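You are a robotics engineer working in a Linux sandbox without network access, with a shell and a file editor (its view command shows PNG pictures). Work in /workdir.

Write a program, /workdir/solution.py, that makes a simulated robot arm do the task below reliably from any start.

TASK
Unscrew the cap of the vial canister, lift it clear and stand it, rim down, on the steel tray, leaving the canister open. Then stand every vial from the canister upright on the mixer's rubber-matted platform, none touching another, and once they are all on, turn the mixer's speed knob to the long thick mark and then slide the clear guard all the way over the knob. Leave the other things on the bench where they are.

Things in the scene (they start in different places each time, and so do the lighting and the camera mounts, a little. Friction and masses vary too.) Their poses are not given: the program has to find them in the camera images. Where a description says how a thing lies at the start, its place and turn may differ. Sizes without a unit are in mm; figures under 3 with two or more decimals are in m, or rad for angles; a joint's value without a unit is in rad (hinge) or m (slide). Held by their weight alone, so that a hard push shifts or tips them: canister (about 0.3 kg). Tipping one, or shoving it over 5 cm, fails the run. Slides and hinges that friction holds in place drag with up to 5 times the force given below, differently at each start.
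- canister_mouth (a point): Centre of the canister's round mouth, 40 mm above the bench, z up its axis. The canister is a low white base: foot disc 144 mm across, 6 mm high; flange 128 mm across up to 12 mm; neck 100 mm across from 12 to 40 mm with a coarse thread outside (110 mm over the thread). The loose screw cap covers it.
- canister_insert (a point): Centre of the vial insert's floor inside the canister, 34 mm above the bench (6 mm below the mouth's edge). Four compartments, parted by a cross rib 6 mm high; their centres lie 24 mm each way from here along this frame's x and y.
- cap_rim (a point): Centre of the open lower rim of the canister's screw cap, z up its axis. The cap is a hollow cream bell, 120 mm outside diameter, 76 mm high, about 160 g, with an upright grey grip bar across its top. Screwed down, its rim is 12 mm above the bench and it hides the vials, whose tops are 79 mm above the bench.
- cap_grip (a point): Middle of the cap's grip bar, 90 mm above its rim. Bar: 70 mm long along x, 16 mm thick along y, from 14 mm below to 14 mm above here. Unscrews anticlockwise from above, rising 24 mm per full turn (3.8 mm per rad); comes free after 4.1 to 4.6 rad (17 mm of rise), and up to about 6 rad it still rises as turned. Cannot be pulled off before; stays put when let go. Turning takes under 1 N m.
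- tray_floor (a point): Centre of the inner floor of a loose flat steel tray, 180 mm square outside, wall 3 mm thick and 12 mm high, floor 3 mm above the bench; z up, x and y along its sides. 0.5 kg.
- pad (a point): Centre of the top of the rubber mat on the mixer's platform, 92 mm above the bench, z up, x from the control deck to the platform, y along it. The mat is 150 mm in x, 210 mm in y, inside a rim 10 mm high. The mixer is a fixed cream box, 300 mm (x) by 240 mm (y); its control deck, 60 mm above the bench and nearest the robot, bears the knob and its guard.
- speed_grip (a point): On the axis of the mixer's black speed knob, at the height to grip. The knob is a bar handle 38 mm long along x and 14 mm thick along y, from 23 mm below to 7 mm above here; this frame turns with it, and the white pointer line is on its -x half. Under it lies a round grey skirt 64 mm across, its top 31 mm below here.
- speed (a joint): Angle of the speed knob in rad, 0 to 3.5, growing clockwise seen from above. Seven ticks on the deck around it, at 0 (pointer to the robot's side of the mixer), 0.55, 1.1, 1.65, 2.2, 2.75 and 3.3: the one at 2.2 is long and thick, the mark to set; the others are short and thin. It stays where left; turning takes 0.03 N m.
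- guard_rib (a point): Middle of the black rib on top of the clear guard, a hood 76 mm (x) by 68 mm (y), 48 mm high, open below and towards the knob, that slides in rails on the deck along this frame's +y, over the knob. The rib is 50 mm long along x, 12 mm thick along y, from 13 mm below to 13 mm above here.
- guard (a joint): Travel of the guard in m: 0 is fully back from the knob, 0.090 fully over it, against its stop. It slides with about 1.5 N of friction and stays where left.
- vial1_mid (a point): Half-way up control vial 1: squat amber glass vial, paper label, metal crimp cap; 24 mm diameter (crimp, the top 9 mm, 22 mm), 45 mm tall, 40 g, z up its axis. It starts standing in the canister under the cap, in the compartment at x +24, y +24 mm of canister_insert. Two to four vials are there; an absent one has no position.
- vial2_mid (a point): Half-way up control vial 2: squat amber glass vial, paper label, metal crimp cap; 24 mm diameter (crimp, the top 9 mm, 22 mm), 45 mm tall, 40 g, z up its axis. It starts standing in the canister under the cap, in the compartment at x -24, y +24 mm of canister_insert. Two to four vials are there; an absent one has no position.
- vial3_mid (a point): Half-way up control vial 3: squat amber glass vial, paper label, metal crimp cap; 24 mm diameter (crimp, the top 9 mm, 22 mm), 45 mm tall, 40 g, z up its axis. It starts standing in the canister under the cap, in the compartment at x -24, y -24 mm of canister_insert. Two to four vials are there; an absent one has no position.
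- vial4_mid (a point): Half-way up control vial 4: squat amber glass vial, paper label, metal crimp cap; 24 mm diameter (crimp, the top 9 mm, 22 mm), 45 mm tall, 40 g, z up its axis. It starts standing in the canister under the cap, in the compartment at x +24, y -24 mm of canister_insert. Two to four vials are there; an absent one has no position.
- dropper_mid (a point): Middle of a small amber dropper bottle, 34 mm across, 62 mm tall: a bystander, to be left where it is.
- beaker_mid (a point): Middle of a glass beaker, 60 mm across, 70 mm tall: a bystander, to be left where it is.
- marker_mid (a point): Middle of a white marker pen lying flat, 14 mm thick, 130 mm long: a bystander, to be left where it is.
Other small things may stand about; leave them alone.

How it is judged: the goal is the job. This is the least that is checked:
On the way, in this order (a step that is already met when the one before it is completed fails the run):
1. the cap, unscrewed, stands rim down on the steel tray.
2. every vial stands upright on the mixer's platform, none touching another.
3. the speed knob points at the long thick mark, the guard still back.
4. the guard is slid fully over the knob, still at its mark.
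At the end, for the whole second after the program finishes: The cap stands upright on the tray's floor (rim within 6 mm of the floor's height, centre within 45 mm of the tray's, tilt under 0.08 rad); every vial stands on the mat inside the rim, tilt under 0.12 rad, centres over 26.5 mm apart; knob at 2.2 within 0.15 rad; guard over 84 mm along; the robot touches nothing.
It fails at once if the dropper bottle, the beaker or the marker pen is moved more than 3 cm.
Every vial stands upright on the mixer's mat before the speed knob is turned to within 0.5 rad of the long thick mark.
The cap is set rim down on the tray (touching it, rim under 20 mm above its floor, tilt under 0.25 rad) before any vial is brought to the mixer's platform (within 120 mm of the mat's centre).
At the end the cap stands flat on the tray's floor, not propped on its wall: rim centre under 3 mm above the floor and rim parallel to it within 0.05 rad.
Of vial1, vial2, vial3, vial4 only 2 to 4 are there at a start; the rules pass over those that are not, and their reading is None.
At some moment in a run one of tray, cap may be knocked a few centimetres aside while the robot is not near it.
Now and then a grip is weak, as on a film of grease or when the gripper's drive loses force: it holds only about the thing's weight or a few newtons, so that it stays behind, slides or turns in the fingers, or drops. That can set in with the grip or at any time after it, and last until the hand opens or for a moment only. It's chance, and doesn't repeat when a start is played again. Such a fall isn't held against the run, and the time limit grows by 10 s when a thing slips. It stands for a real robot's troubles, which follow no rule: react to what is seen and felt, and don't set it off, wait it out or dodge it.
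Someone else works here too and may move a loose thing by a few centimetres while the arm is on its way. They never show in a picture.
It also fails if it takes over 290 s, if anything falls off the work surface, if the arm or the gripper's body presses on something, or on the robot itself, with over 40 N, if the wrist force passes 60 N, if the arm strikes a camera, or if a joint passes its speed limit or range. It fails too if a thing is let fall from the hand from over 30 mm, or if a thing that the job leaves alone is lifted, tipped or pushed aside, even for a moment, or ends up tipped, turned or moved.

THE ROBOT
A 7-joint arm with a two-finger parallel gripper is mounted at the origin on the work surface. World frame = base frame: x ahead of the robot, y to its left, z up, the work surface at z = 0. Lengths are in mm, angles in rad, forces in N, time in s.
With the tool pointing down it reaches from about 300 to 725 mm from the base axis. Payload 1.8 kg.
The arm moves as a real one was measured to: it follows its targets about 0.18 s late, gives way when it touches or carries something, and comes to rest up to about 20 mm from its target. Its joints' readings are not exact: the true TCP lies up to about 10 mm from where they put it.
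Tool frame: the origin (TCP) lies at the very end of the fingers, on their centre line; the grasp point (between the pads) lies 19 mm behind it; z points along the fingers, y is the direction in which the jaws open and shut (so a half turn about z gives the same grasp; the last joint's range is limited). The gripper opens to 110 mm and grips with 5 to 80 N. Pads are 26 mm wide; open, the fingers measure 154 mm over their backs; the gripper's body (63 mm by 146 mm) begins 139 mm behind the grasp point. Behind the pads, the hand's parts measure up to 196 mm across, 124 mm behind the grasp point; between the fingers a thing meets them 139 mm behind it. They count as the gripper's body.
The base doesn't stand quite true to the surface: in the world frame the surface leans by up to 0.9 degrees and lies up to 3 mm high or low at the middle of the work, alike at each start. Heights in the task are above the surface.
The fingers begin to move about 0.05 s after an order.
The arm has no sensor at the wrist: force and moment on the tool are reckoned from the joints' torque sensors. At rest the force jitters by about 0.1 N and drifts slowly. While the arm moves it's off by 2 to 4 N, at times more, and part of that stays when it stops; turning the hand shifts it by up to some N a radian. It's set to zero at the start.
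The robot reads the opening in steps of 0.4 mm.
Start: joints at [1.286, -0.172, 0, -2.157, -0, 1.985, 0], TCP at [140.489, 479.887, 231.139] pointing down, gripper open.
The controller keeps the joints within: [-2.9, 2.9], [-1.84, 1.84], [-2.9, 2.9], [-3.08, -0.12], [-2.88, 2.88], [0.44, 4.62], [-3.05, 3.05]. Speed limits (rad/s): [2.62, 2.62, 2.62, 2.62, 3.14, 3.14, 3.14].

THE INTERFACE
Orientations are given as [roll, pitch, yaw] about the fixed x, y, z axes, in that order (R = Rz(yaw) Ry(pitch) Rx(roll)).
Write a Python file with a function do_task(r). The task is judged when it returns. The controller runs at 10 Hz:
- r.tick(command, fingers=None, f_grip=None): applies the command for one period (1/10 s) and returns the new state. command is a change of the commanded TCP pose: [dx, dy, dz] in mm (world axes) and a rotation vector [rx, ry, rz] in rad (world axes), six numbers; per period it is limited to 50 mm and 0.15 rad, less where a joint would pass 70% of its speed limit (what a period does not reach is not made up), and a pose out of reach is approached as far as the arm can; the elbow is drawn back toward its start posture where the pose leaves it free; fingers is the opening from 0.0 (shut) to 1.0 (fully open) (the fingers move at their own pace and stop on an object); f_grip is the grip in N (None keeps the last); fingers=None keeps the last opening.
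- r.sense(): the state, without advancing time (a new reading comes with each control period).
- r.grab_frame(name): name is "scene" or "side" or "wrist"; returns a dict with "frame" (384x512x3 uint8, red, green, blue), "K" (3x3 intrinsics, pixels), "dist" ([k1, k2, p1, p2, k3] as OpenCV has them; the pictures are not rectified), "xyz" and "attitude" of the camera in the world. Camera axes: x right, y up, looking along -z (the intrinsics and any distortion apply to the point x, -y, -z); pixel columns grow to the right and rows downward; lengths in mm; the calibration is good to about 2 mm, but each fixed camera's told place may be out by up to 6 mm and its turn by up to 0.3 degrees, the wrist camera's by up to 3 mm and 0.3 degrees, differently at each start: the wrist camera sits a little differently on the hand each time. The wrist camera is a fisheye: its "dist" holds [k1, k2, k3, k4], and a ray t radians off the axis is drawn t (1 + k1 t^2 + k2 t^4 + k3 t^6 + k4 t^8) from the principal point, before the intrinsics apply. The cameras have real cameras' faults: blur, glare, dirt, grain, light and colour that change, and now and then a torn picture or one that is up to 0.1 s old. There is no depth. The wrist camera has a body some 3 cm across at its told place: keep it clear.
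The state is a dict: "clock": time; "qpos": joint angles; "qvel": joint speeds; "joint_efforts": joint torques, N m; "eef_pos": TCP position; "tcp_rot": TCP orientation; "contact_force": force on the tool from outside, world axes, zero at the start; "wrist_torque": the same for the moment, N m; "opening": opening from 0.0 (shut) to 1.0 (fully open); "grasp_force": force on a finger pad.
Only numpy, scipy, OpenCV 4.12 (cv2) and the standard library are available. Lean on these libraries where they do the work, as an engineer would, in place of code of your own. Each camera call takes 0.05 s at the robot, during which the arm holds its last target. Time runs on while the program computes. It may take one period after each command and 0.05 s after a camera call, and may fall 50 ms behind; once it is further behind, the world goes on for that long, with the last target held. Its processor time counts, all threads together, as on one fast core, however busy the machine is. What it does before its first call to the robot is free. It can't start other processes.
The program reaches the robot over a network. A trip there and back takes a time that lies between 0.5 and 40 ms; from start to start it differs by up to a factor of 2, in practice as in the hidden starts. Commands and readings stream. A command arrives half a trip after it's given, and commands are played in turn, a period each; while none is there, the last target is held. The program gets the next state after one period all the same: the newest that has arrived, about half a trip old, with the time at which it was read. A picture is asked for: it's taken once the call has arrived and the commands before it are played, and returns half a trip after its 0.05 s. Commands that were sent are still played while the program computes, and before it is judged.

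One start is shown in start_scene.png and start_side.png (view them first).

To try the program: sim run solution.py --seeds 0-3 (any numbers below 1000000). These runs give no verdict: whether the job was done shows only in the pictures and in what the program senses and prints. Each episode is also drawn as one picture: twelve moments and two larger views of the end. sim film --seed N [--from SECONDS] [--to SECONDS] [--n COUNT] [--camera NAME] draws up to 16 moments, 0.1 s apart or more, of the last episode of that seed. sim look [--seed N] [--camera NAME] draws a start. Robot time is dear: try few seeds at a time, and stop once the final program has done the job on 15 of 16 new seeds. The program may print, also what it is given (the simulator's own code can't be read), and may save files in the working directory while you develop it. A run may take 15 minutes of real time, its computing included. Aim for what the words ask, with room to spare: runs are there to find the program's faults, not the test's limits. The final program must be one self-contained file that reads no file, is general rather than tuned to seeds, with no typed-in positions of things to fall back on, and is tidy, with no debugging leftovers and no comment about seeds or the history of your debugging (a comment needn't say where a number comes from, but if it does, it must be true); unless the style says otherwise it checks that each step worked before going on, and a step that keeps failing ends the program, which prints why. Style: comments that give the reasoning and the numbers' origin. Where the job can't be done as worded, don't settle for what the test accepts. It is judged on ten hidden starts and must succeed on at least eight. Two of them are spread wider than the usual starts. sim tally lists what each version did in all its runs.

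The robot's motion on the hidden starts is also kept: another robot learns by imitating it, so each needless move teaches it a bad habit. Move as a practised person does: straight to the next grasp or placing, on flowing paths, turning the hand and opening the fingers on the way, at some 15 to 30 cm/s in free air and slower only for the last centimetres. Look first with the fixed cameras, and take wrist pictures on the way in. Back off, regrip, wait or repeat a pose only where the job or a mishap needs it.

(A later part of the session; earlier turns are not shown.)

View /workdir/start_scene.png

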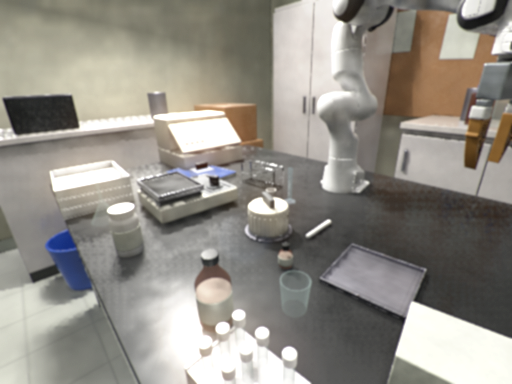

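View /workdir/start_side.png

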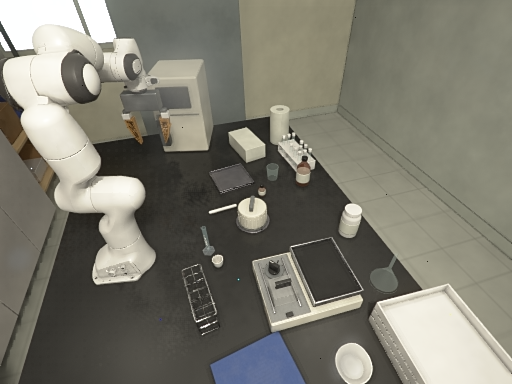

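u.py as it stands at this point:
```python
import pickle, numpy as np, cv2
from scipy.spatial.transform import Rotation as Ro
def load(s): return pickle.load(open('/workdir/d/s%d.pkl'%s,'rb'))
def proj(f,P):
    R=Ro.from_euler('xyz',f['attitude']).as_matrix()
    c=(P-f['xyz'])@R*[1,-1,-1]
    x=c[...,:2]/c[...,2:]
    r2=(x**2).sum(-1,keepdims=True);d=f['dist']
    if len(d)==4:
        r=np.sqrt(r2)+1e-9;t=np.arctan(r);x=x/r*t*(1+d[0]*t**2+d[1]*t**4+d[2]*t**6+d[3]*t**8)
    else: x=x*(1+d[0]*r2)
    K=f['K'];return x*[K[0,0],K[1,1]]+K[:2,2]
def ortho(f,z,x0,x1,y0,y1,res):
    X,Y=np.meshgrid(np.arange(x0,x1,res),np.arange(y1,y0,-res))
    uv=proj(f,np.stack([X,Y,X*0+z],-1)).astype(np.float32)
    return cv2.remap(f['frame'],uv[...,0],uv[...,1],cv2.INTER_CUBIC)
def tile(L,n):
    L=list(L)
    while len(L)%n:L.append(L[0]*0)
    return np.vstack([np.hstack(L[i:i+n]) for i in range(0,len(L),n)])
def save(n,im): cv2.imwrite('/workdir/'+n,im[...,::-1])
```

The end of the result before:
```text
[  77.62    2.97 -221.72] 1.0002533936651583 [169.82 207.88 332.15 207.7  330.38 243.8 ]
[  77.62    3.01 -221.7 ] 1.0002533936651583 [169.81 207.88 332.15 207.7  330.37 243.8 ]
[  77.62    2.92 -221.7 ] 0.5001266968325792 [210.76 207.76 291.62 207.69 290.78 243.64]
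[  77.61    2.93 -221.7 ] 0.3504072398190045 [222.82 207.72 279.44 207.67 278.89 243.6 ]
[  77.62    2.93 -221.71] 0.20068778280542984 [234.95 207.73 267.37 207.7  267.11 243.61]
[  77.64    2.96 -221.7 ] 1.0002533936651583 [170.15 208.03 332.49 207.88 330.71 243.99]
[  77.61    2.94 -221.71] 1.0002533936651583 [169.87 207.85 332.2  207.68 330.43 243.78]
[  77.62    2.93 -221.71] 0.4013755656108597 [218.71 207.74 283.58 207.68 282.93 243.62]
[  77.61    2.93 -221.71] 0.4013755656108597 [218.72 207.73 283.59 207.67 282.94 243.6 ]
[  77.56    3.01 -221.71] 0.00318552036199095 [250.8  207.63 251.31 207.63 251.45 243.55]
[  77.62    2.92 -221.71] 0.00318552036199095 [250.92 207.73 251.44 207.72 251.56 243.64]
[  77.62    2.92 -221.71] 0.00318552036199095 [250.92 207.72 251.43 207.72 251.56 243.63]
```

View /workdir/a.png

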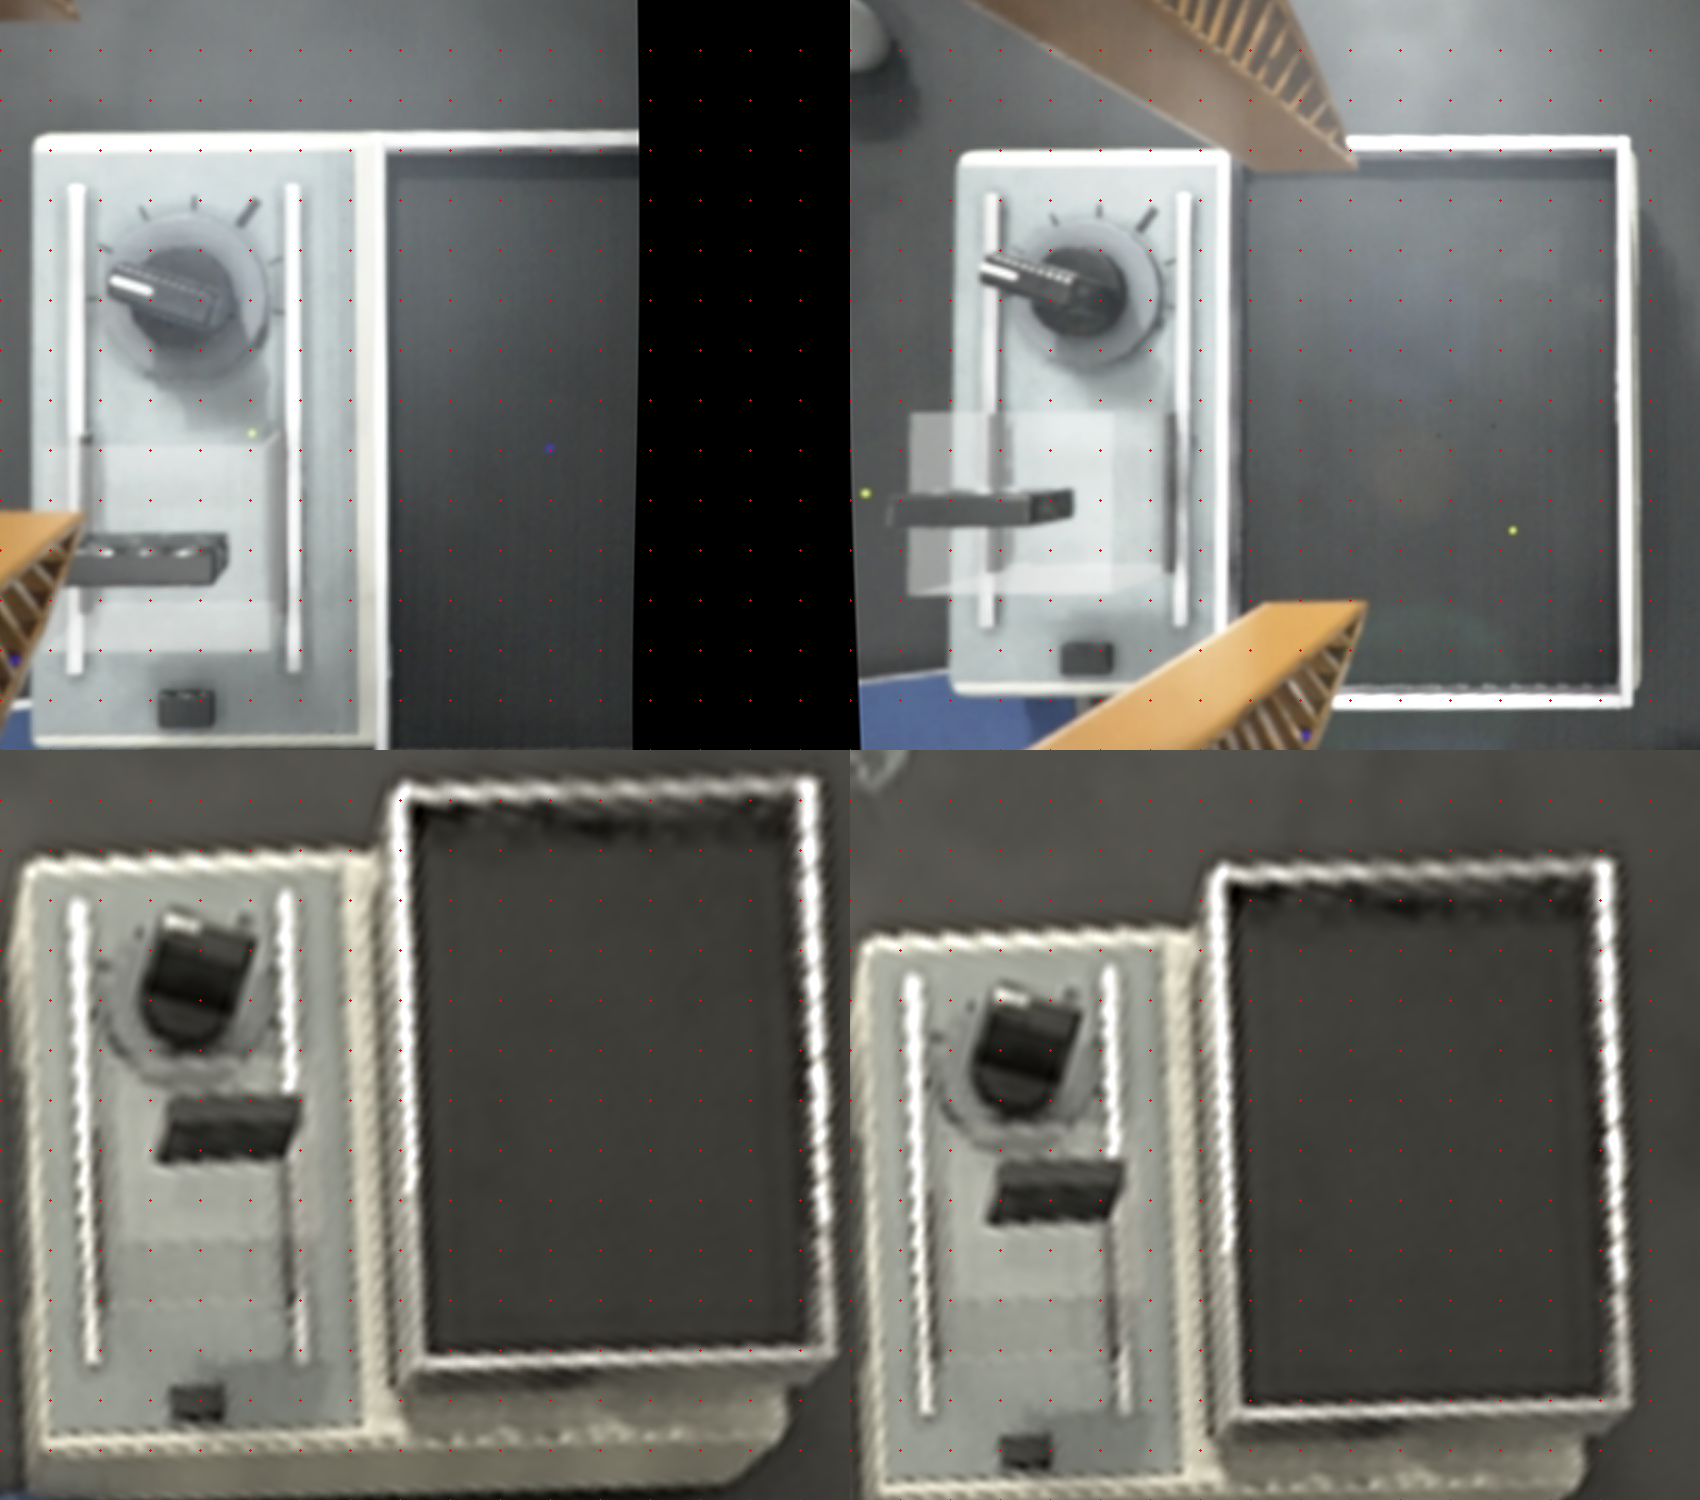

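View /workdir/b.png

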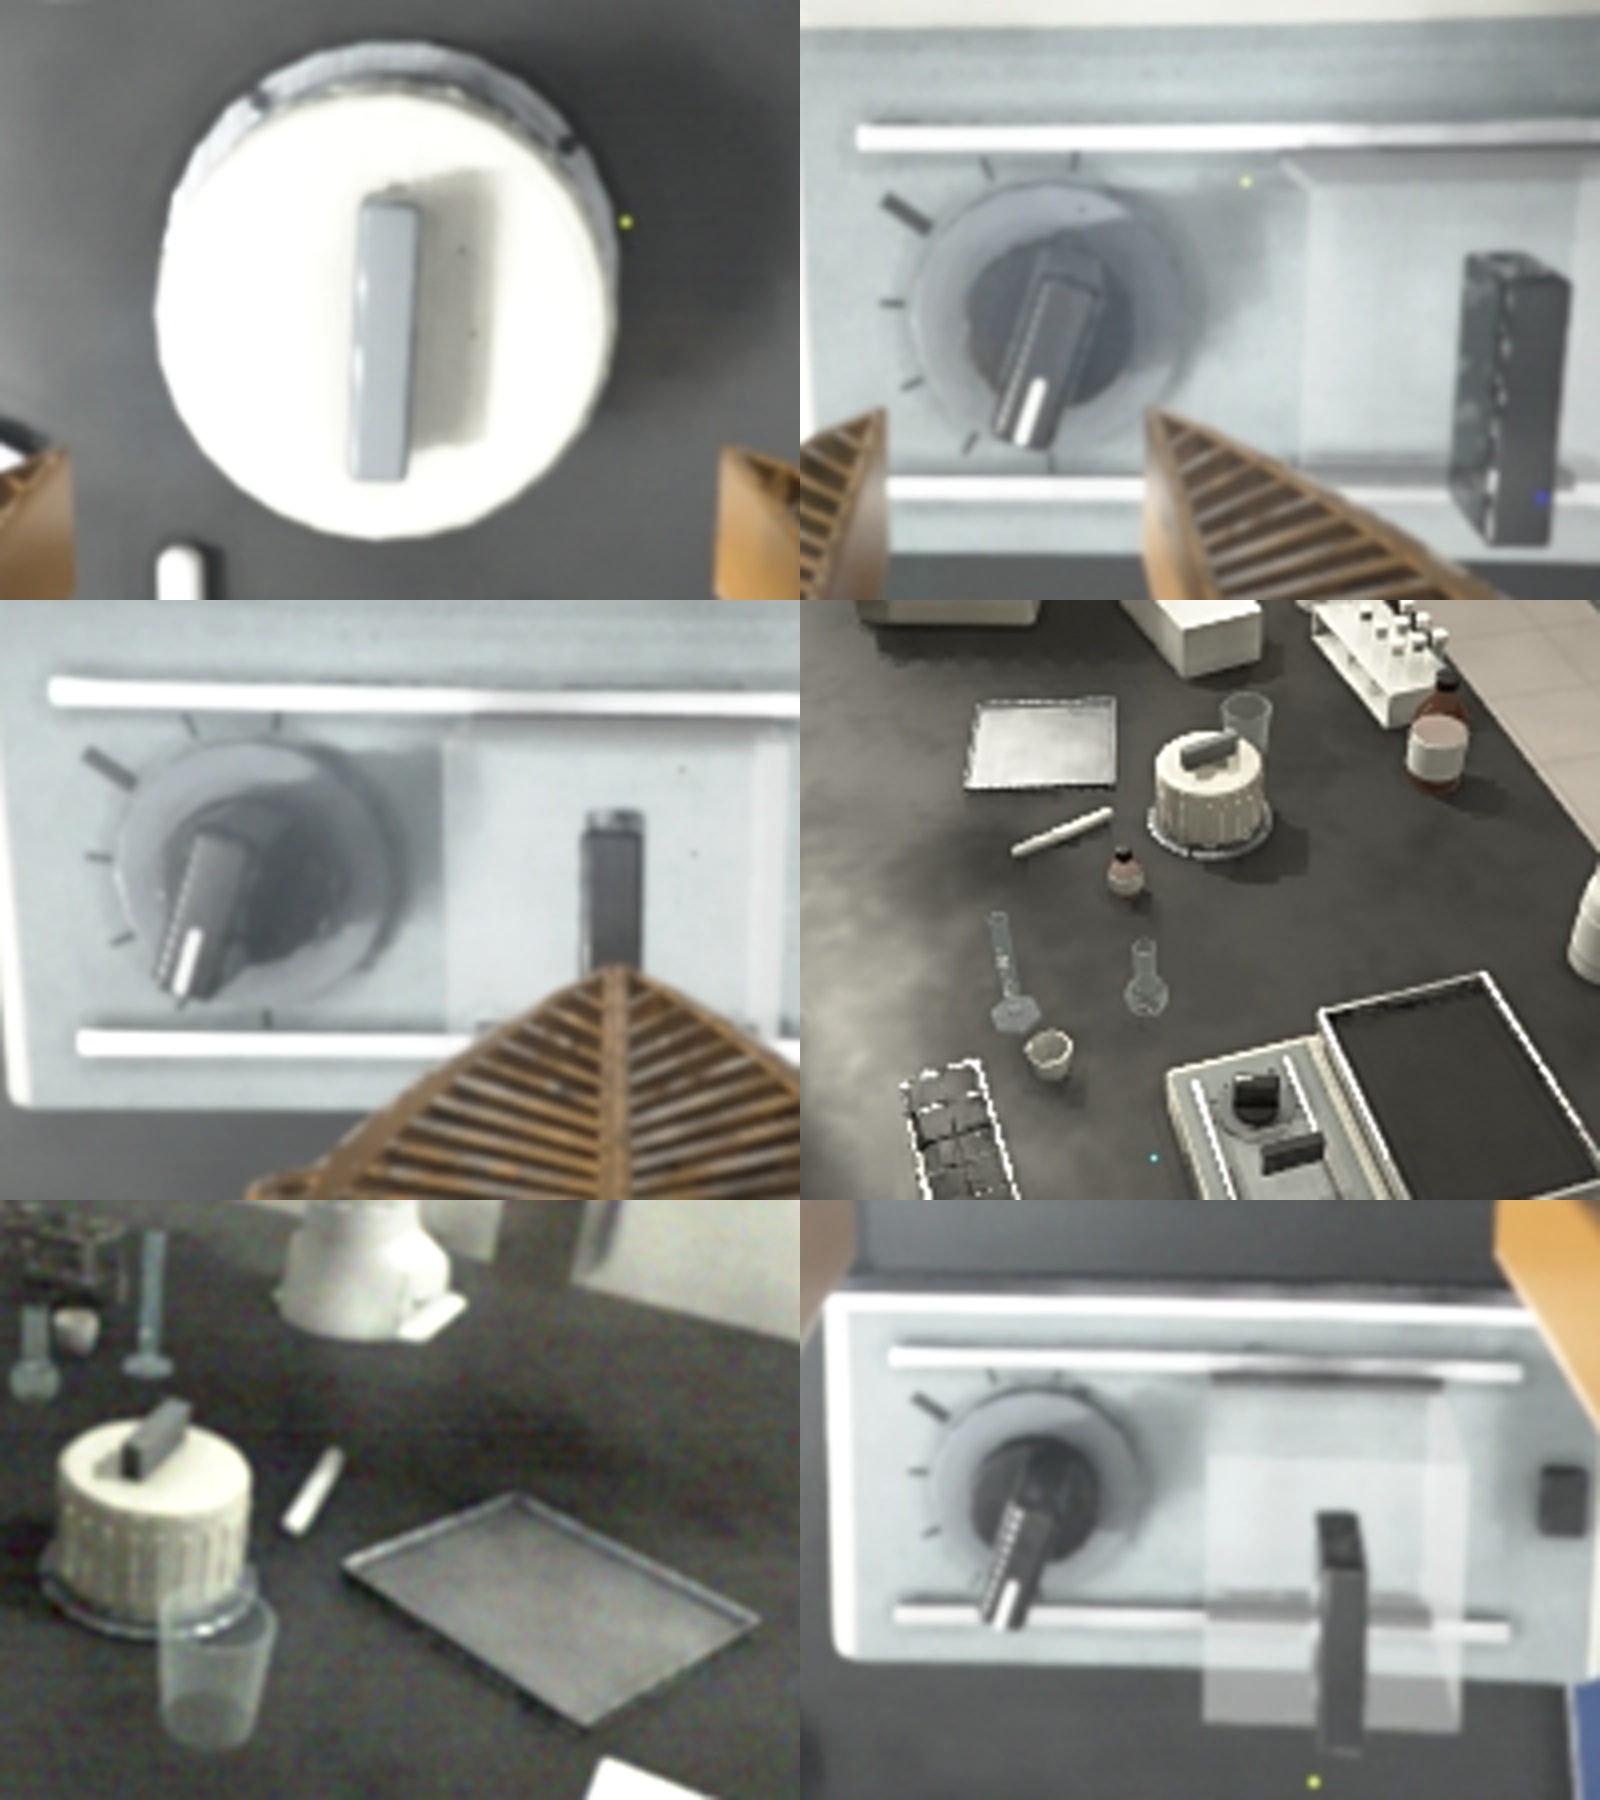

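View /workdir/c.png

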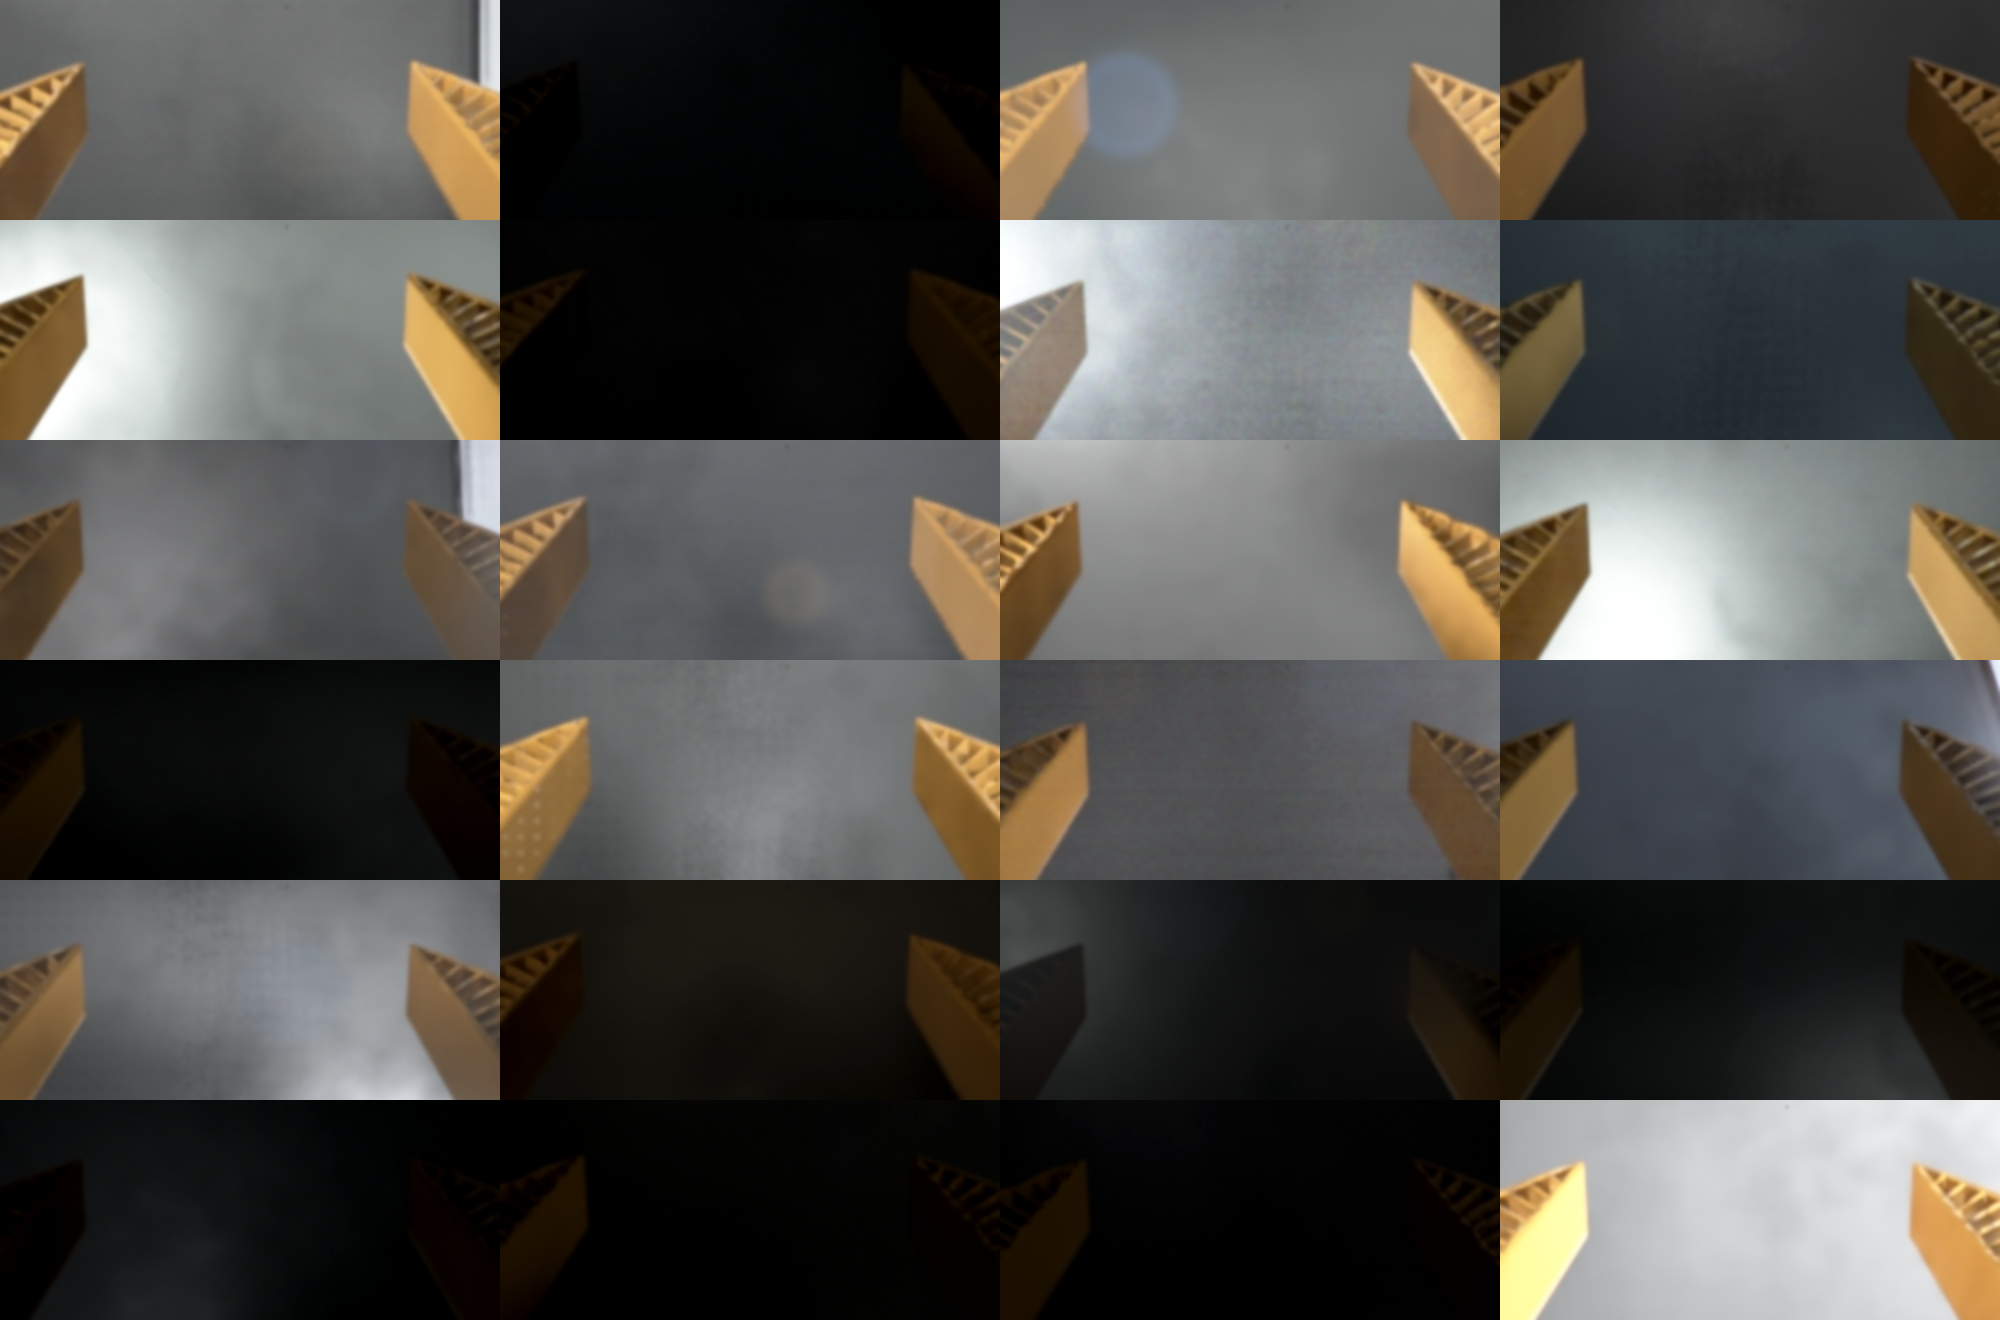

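```bash
cd /workdir; cat > v.py <<'E'
import itertools

import cv2
import numpy as np
from scipy.spatial.transform import Rotation

cv2.setNumThreads(1)


def line(a, b, sign=0, gap=6.0):
    """Edge samples from a to b: rows of point, unit tangent and sign.

    Seen from above, sign +1 says the left side is the brighter, -1 the right, 0 either.
    """
    a, b = np.array(a, float), np.array(b, float)
    length = np.linalg.norm(b - a)
    n = max(1, round(length / gap))
    u = (np.arange(n)[:, None] + 0.5) / n
    return np.c_[a + u * (b - a), np.tile((b - a) / length, (n, 1)), np.full(n, sign)]


def rect(x, y, z, size_x, size_y, sign=0, gap=6.0):
    """A level rectangle; sign +1 if it is brighter inside."""
    c = [(x + i * size_x / 2, y + j * size_y / 2, z) for i, j in ((1, -1), (1, 1), (-1, 1), (-1, -1))]
    return np.vstack([line(c[k - 1], c[k], sign, gap) for k in range(4)])


def ring(x, y, z, radius, sign=0, n=36):
    """A level circle; sign +1 if it is brighter inside."""
    a = np.arange(n) * 2 * np.pi / n
    c, s, o = np.cos(a), np.sin(a), np.ones(n)
    return np.c_[x + radius * c, y + radius * s, z * o, -s, c, 0 * o, sign * o]


def grid(*axes):
    return np.stack(np.meshgrid(*axes, indexing="ij"), -1).reshape(-1, len(axes))


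class View:
    """One picture with its camera model and its edge field."""

    def __init__(self, shot):
        self.rgb = shot["frame"]
        self.K, self.dist = shot["K"], [float(k) for k in shot["dist"]]
        self.xyz = np.array(shot["xyz"], float)
        self.R = Rotation.from_euler("xyz", shot["attitude"]).as_matrix() * [1, -1, -1]
        self.fisheye = len(self.dist) == 4
        self.clear = np.ones(self.rgb.shape[:2], np.uint8)
        self.grey = cv2.transform(self.rgb.astype(np.float32), np.full((1, 3), 1 / 3))
        self.fields = {}

    def project(self, points):
        c = (np.asarray(points, np.float32) - self.xyz.astype(np.float32))
        c = (c.reshape(-1, 3) @ self.R.astype(np.float32)).reshape(c.shape)
        depth = np.maximum(c[..., 2], 1)
        x, y = c[..., 0] / depth, c[..., 1] / depth
        r2, k = x * x + y * y, self.dist
        if self.fisheye:
            r = np.sqrt(r2) + 1e-6
            t = np.minimum(np.arctan(r), 1.0)
            t2 = t * t
            gain = t / r * (1 + t2 * (k[0] + t2 * (k[1] + t2 * (k[2] + t2 * k[3]))))
        else:
            r2 = np.minimum(r2, 3)
            gain = 1 + r2 * (k[0] + r2 * (k[1] + r2 * k[4]))
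        (fx, _, cx), (_, fy, cy), _ = self.K.tolist()
        return x * gain * fx + cx, y * gain * fy + cy

    def hide(self, points):
        """Ignore what lies behind the convex hull of these points."""
        hull = cv2.convexHull(np.stack(self.project(points), -1).round().astype(np.int32))
        cv2.fillConvexPoly(self.clear, hull, 0)
        self.fields = {}

    def field(self, blur):
        if blur not in self.fields:
            if blur:
                self.fields[blur] = cv2.GaussianBlur(self.field(0), (0, 0), blur)
            else:
                g = cv2.GaussianBlur(self.grey, (0, 0), 1.0 if self.fisheye else 0.7)
                gx, gy = (cv2.Sobel(g, cv2.CV_32F, i, 1 - i, scale=1 / 8) for i in (1, 0))
                m = cv2.magnitude(gx, gy) + 1e-6
                grain = float(np.median(m[::4, ::4]))
                w = self.clear / (2 * cv2.GaussianBlur(m, (0, 0), 3) + 1.5 * grain + 0.01 * g + 0.1)
                self.fields[0] = cv2.merge([gx * w, gy * w, (gx * gx - gy * gy) * w / m, 2 * gx * gy * w / m])
        return self.fields[blur]

    def edges(self, points, tangents, sign, blur=0):
        u, v = self.project(points)
        u2, v2 = self.project(points + tangents)
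        nx, ny = v2 - v, u - u2
        norm = np.sqrt(nx * nx + ny * ny) + 1e-6
        nx, ny = nx / norm, ny / norm
        f = cv2.remap(self.field(blur), u, v, cv2.INTER_LINEAR)
        either = f[..., 2] * (nx * nx - ny * ny) + f[..., 3] * 2 * nx * ny
        return np.where(sign == 0, either, sign * (f[..., 0] * nx + f[..., 1] * ny))

    def score(self, model, poses, blur=0):
        poses, model = np.atleast_2d(poses).astype(np.float32), model.astype(np.float32)
        turn = Rotation.from_rotvec(-poses[:, 3:4] * [0, 0, 1]).as_matrix().astype(np.float32)
        return self.edges(model[:, :3] @ turn + poses[:, None, :3], model[:, 3:6] @ turn, model[:, 6], blur).mean(1)


def match(views, model, poses, blur=0):
    return sum(view.score(model, poses, blur) for view in views) / len(views)


def refine(views, model, pose, step, blurs=(2, 0, 0, 0)):
    """Pattern search from pose (x, y, z, yaw); a zero step holds that coordinate."""
    moves = grid(*[(0, -s, s) if s else (0,) for s in step])
    for blur in blurs:
        for _ in range(5):
            scores = match(views, model, pose + moves, blur)
            best = scores.argmax()
            pose = pose + moves[best]
            if best == 0:
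                break
        moves = moves / 2
    return pose, float(scores[best])


def peaks(poses, scores, apart, count):
    """The best poses that lie more than `apart` from each other."""
    found = []
    while len(poses) and len(found) < count:
        found.append(poses[scores.argmax()])
        far = np.hypot(*(poses - found[-1])[:, :2].T) > apart
        poses, scores = poses[far], scores[far]
    return found


def search(views, model, poses, step, blur=2, count=4):
    scores = np.concatenate([match(views, model, poses[i:i + 500], blur) for i in range(0, len(poses), 500)])
    fits = [refine(views, model, p, step, (blur, 0, 0, 0)) for p in peaks(poses, scores, 4 * step[0], count)]
    return sorted(fits, key=lambda fit: -fit[1])
E
cat >> u.py <<'E'
def draw(im,v,model,pose,col=(255,0,0),k=1,off=(0,0)):
    R=Ro.from_euler('z',pose[3]).as_matrix()
    u,w=v.project(model[:,:3]@R.T+pose[:3])
    for a,b in zip(u,w): cv2.circle(im,(int((a+.5-off[0])*k),int((b+.5-off[1])*k)),1 if k>1 else 0,col,-1)
def gam(im):
    f=im.astype(np.float32); return np.clip(255*(f/np.percentile(f,99.5))**.6,0,255).astype(np.uint8)
E
cat > t1.py <<'E'
from u import *; from v import *; import time
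np.set_printoptions(suppress=True,linewidth=200,precision=2)
CAP=np.vstack([ring(0,0,88,59,1,28),ring(0,0,4,72,0,20)])
BAR=np.vstack([rect(0,0,116,70,16,0),rect(0,0,88,70,16,-1)])
TRAY=rect(0,0,8,178,178,0,20)
MIX=np.vstack([rect(0,0,100,150,210,-1,20),line((-221,120,60),(-221,-120,60),0,20),line((-85,120,60),(-221,120,60),1,20)])
L=[]
for s in range(24):
    d=load(s);t=time.process_time();V=[View(d[n][0]) for n in('side','scene')]
    xs,ys=np.arange(200,780,12),np.arange(-300,620,12)
    c=search(V,CAP,grid(xs,ys,0,0),(4,4,0,0))
    b=grid(*c[0][0][:3],np.arange(0,np.pi,.1));bs=match(V,BAR,b);b=b[bs.argmax()]
    tr=search(V,TRAY,grid(xs,ys,0,np.arange(9)*np.pi/18),(4,4,0,.05),count=6)
    m=search(V[:1],MIX,grid(np.arange(400,800,10),np.arange(-500,100,10),0,np.arange(-.6,.61,.1)),(4,4,0,.04))
    print(s,'%.2f'%(time.process_time()-t),*['%s %.2f %.2f|'%(x[0][0],x[0][1],max([y[1] for y in x if np.hypot(*(y[0]-x[0][0])[:2])>15]+[0])) for x in(c,tr,m)],'%.1f %.2f'%(b[3],bs.max()))
    im=cv2.resize(gam(V[0].rgb)[130:330,170:390],None,fx=1.6,fy=1.6)
    for M,p in((CAP,c[0][0]),(BAR[:30],b),(TRAY,tr[0][0]),(MIX,m[0][0])):draw(im,V[0],M,p,k=1.6,off=(170,130))
    L.append(im)
save('a.png',tile(L,6))
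save('b.png',tile([gam(load(s)['wrist'][0]['frame']) for s in (1,5,12,19,21,22)],3))
print([load(s)['wrist'][0]['frame'].mean() for s in (1,5,12,19,21,22)])
E
python3 t1.py
```

View /workdir/a.png

View /workdir/b.png

```text
0 0.68 [521.5 194.5   0.    0. ] 0.69 0.00| [354.5 384.5   0.    1.4] 0.62 0.00| [ 608.5  -295.      0.      0.03] 1.00 0.51| 0.4 0.28
1 0.62 [372. 366.   0.   0.] 0.41 0.29| [703.    35.     0.     1.26] 0.79 0.50| [ 593.5  -261.5     0.      0.06] 0.98 0.53| 3.1 0.31
2 0.63 [485.  89.   0.   0.] 0.54 0.29| [476.   357.     0.     0.91] 0.72 0.00| [ 647.   -247.      0.      0.08] 0.90 0.46| 0.7 0.33
3 0.63 [451.5 431.5   0.    0. ] 0.49 0.36| [466.5   19.     0.     1.07] 0.62 0.41| [ 595.   -264.      0.     -0.07] 0.92 0.45| 0.9 0.18
4 0.56 [614.  -4.   0.   0.] 0.58 0.00| [447.5  379.5    0.     0.45] 0.72 0.40| [ 623.   -245.      0.     -0.06] 0.99 0.54| 0.5 0.27
5 0.62 [454.  299.5   0.    0. ] 0.57 0.00| [535.    94.5    0.     0.06] 0.59 0.00| [ 588.   -273.5     0.     -0.08] 1.09 0.55| 1.9 0.36
6 0.62 [603. 184.   0.   0.] 0.67 0.00| [438.   350.     0.     1.21] 0.73 0.35| [ 609.5  -271.5     0.      0.01] 1.07 0.52| 2.4 0.38
7 0.54 [542.5 287.5   0.    0. ] 0.62 0.00| [689.5  137.     0.     1.07] 0.66 0.42| [ 601.  -295.     0.     0.1] 1.02 0.44| 1.2 0.33
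8 0.57 [524.5 201.    0.    0. ] 0.43 0.19| [338.5  333.5    0.     1.42] 0.76 0.47| [ 599.5  -311.5     0.     -0.12] 0.98 0.48| 1.9 0.21
9 0.60 [415.  252.5   0.    0. ] 0.64 0.27| [706.   122.     0.     0.49] 0.60 0.38| [ 620.   -274.      0.     -0.08] 1.00 0.57| 1.2 0.35
10 0.66 [628.5  21.5   0.    0. ] 0.62 0.29| [385.   315.     0.     1.31] 0.59 0.00| [ 601.5  -240.5     0.     -0.06] 1.01 0.57| 0.7 0.24
11 0.66 [463. 125.   0.   0.] 0.63 0.00| [488.   359.     0.     0.41] 0.62 0.40| [ 607.   -297.5     0.      0.01] 1.07 0.52| 0.7 0.30
12 0.68 [393.5 425.5   0.    0. ] 0.38 0.00| [447.   121.     0.     1.43] 0.62 0.00| [ 623.  -253.     0.    -0.1] 0.97 0.59| 2.3 0.17
13 0.66 [339. 317.   0.   0.] 0.67 0.00| [590.5  106.5    0.     0.07] 0.70 0.00| [ 628.5  -274.      0.     -0.13] 0.90 0.43| 1.7 0.38
14 0.66 [484. 248.   0.   0.] 0.54 0.00| [506.    32.5    0.     0.43] 0.69 0.00| [ 630.5  -228.      0.      0.18] 0.81 0.37| 1.7 0.32
15 0.66 [498.5 160.5   0.    0. ] 0.57 0.00| [371.5  421.5    0.     0.13] 0.63 0.41| [ 625.5  -302.      0.     -0.02] 0.98 0.58| 0.1 0.33
16 0.71 [363.5 364.5   0.    0. ] 0.40 0.00| [690.5   90.5    0.     0.93] 0.63 0.37| [ 634.   -267.5     0.     -0.09] 1.05 0.52| 2.1 0.19
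17 0.69 [615.5  22.5   0.    0. ] 0.46 0.24| [420.   404.     0.     0.74] 0.67 0.00| [ 646.   -260.      0.      0.08] 0.90 0.41| 1.8 0.39
18 0.58 [518.5 372.5   0.    0. ] 0.46 0.00| [638.   180.5    0.     1.45] 0.68 0.45| [ 640.   -272.5     0.     -0.04] 1.07 0.54| 0.6 0.23
19 0.58 [476. 452.   0.   0.] 0.57 0.00| [698.  151.    0.    0.6] 0.75 0.34| [ 601.   -241.      0.      0.09] 1.04 0.39| 0.2 0.40
20 0.59 [353.5 301.    0.    0. ] 0.61 0.00| [577.5   -5.5    0.     0.18] 0.75 0.00| [ 611.  -285.     0.     0.1] 0.95 0.44| 3.0 0.41
21 0.62 [621.5  47.    0.    0. ] 0.66 0.26| [422.   298.     0.     1.37] 0.62 0.35| [ 627.   -275.5     0.     -0.01] 0.86 0.28| 0.4 0.33
22 0.71 [514.5 312.5   0.    0. ] 0.68 0.00| [567.    14.     0.     1.49] 0.73 0.00| [ 610.5  -286.5     0.      0.15] 1.05 0.58| 0.8 0.33
23 0.69 [646.   93.5   0.    0. ] 0.58 0.00| [548.   300.     0.     1.45] 0.72 0.37| [ 637.5  -263.5     0.      0.03] 0.88 0.43| 0.3 0.33
[np.float64(5.5601247151692705), np.float64(4.010486178927952), np.float64(6.65522935655382), np.float64(9.260811699761284), np.float64(5.100107828776042), np.float64(4.081882052951389)]
```

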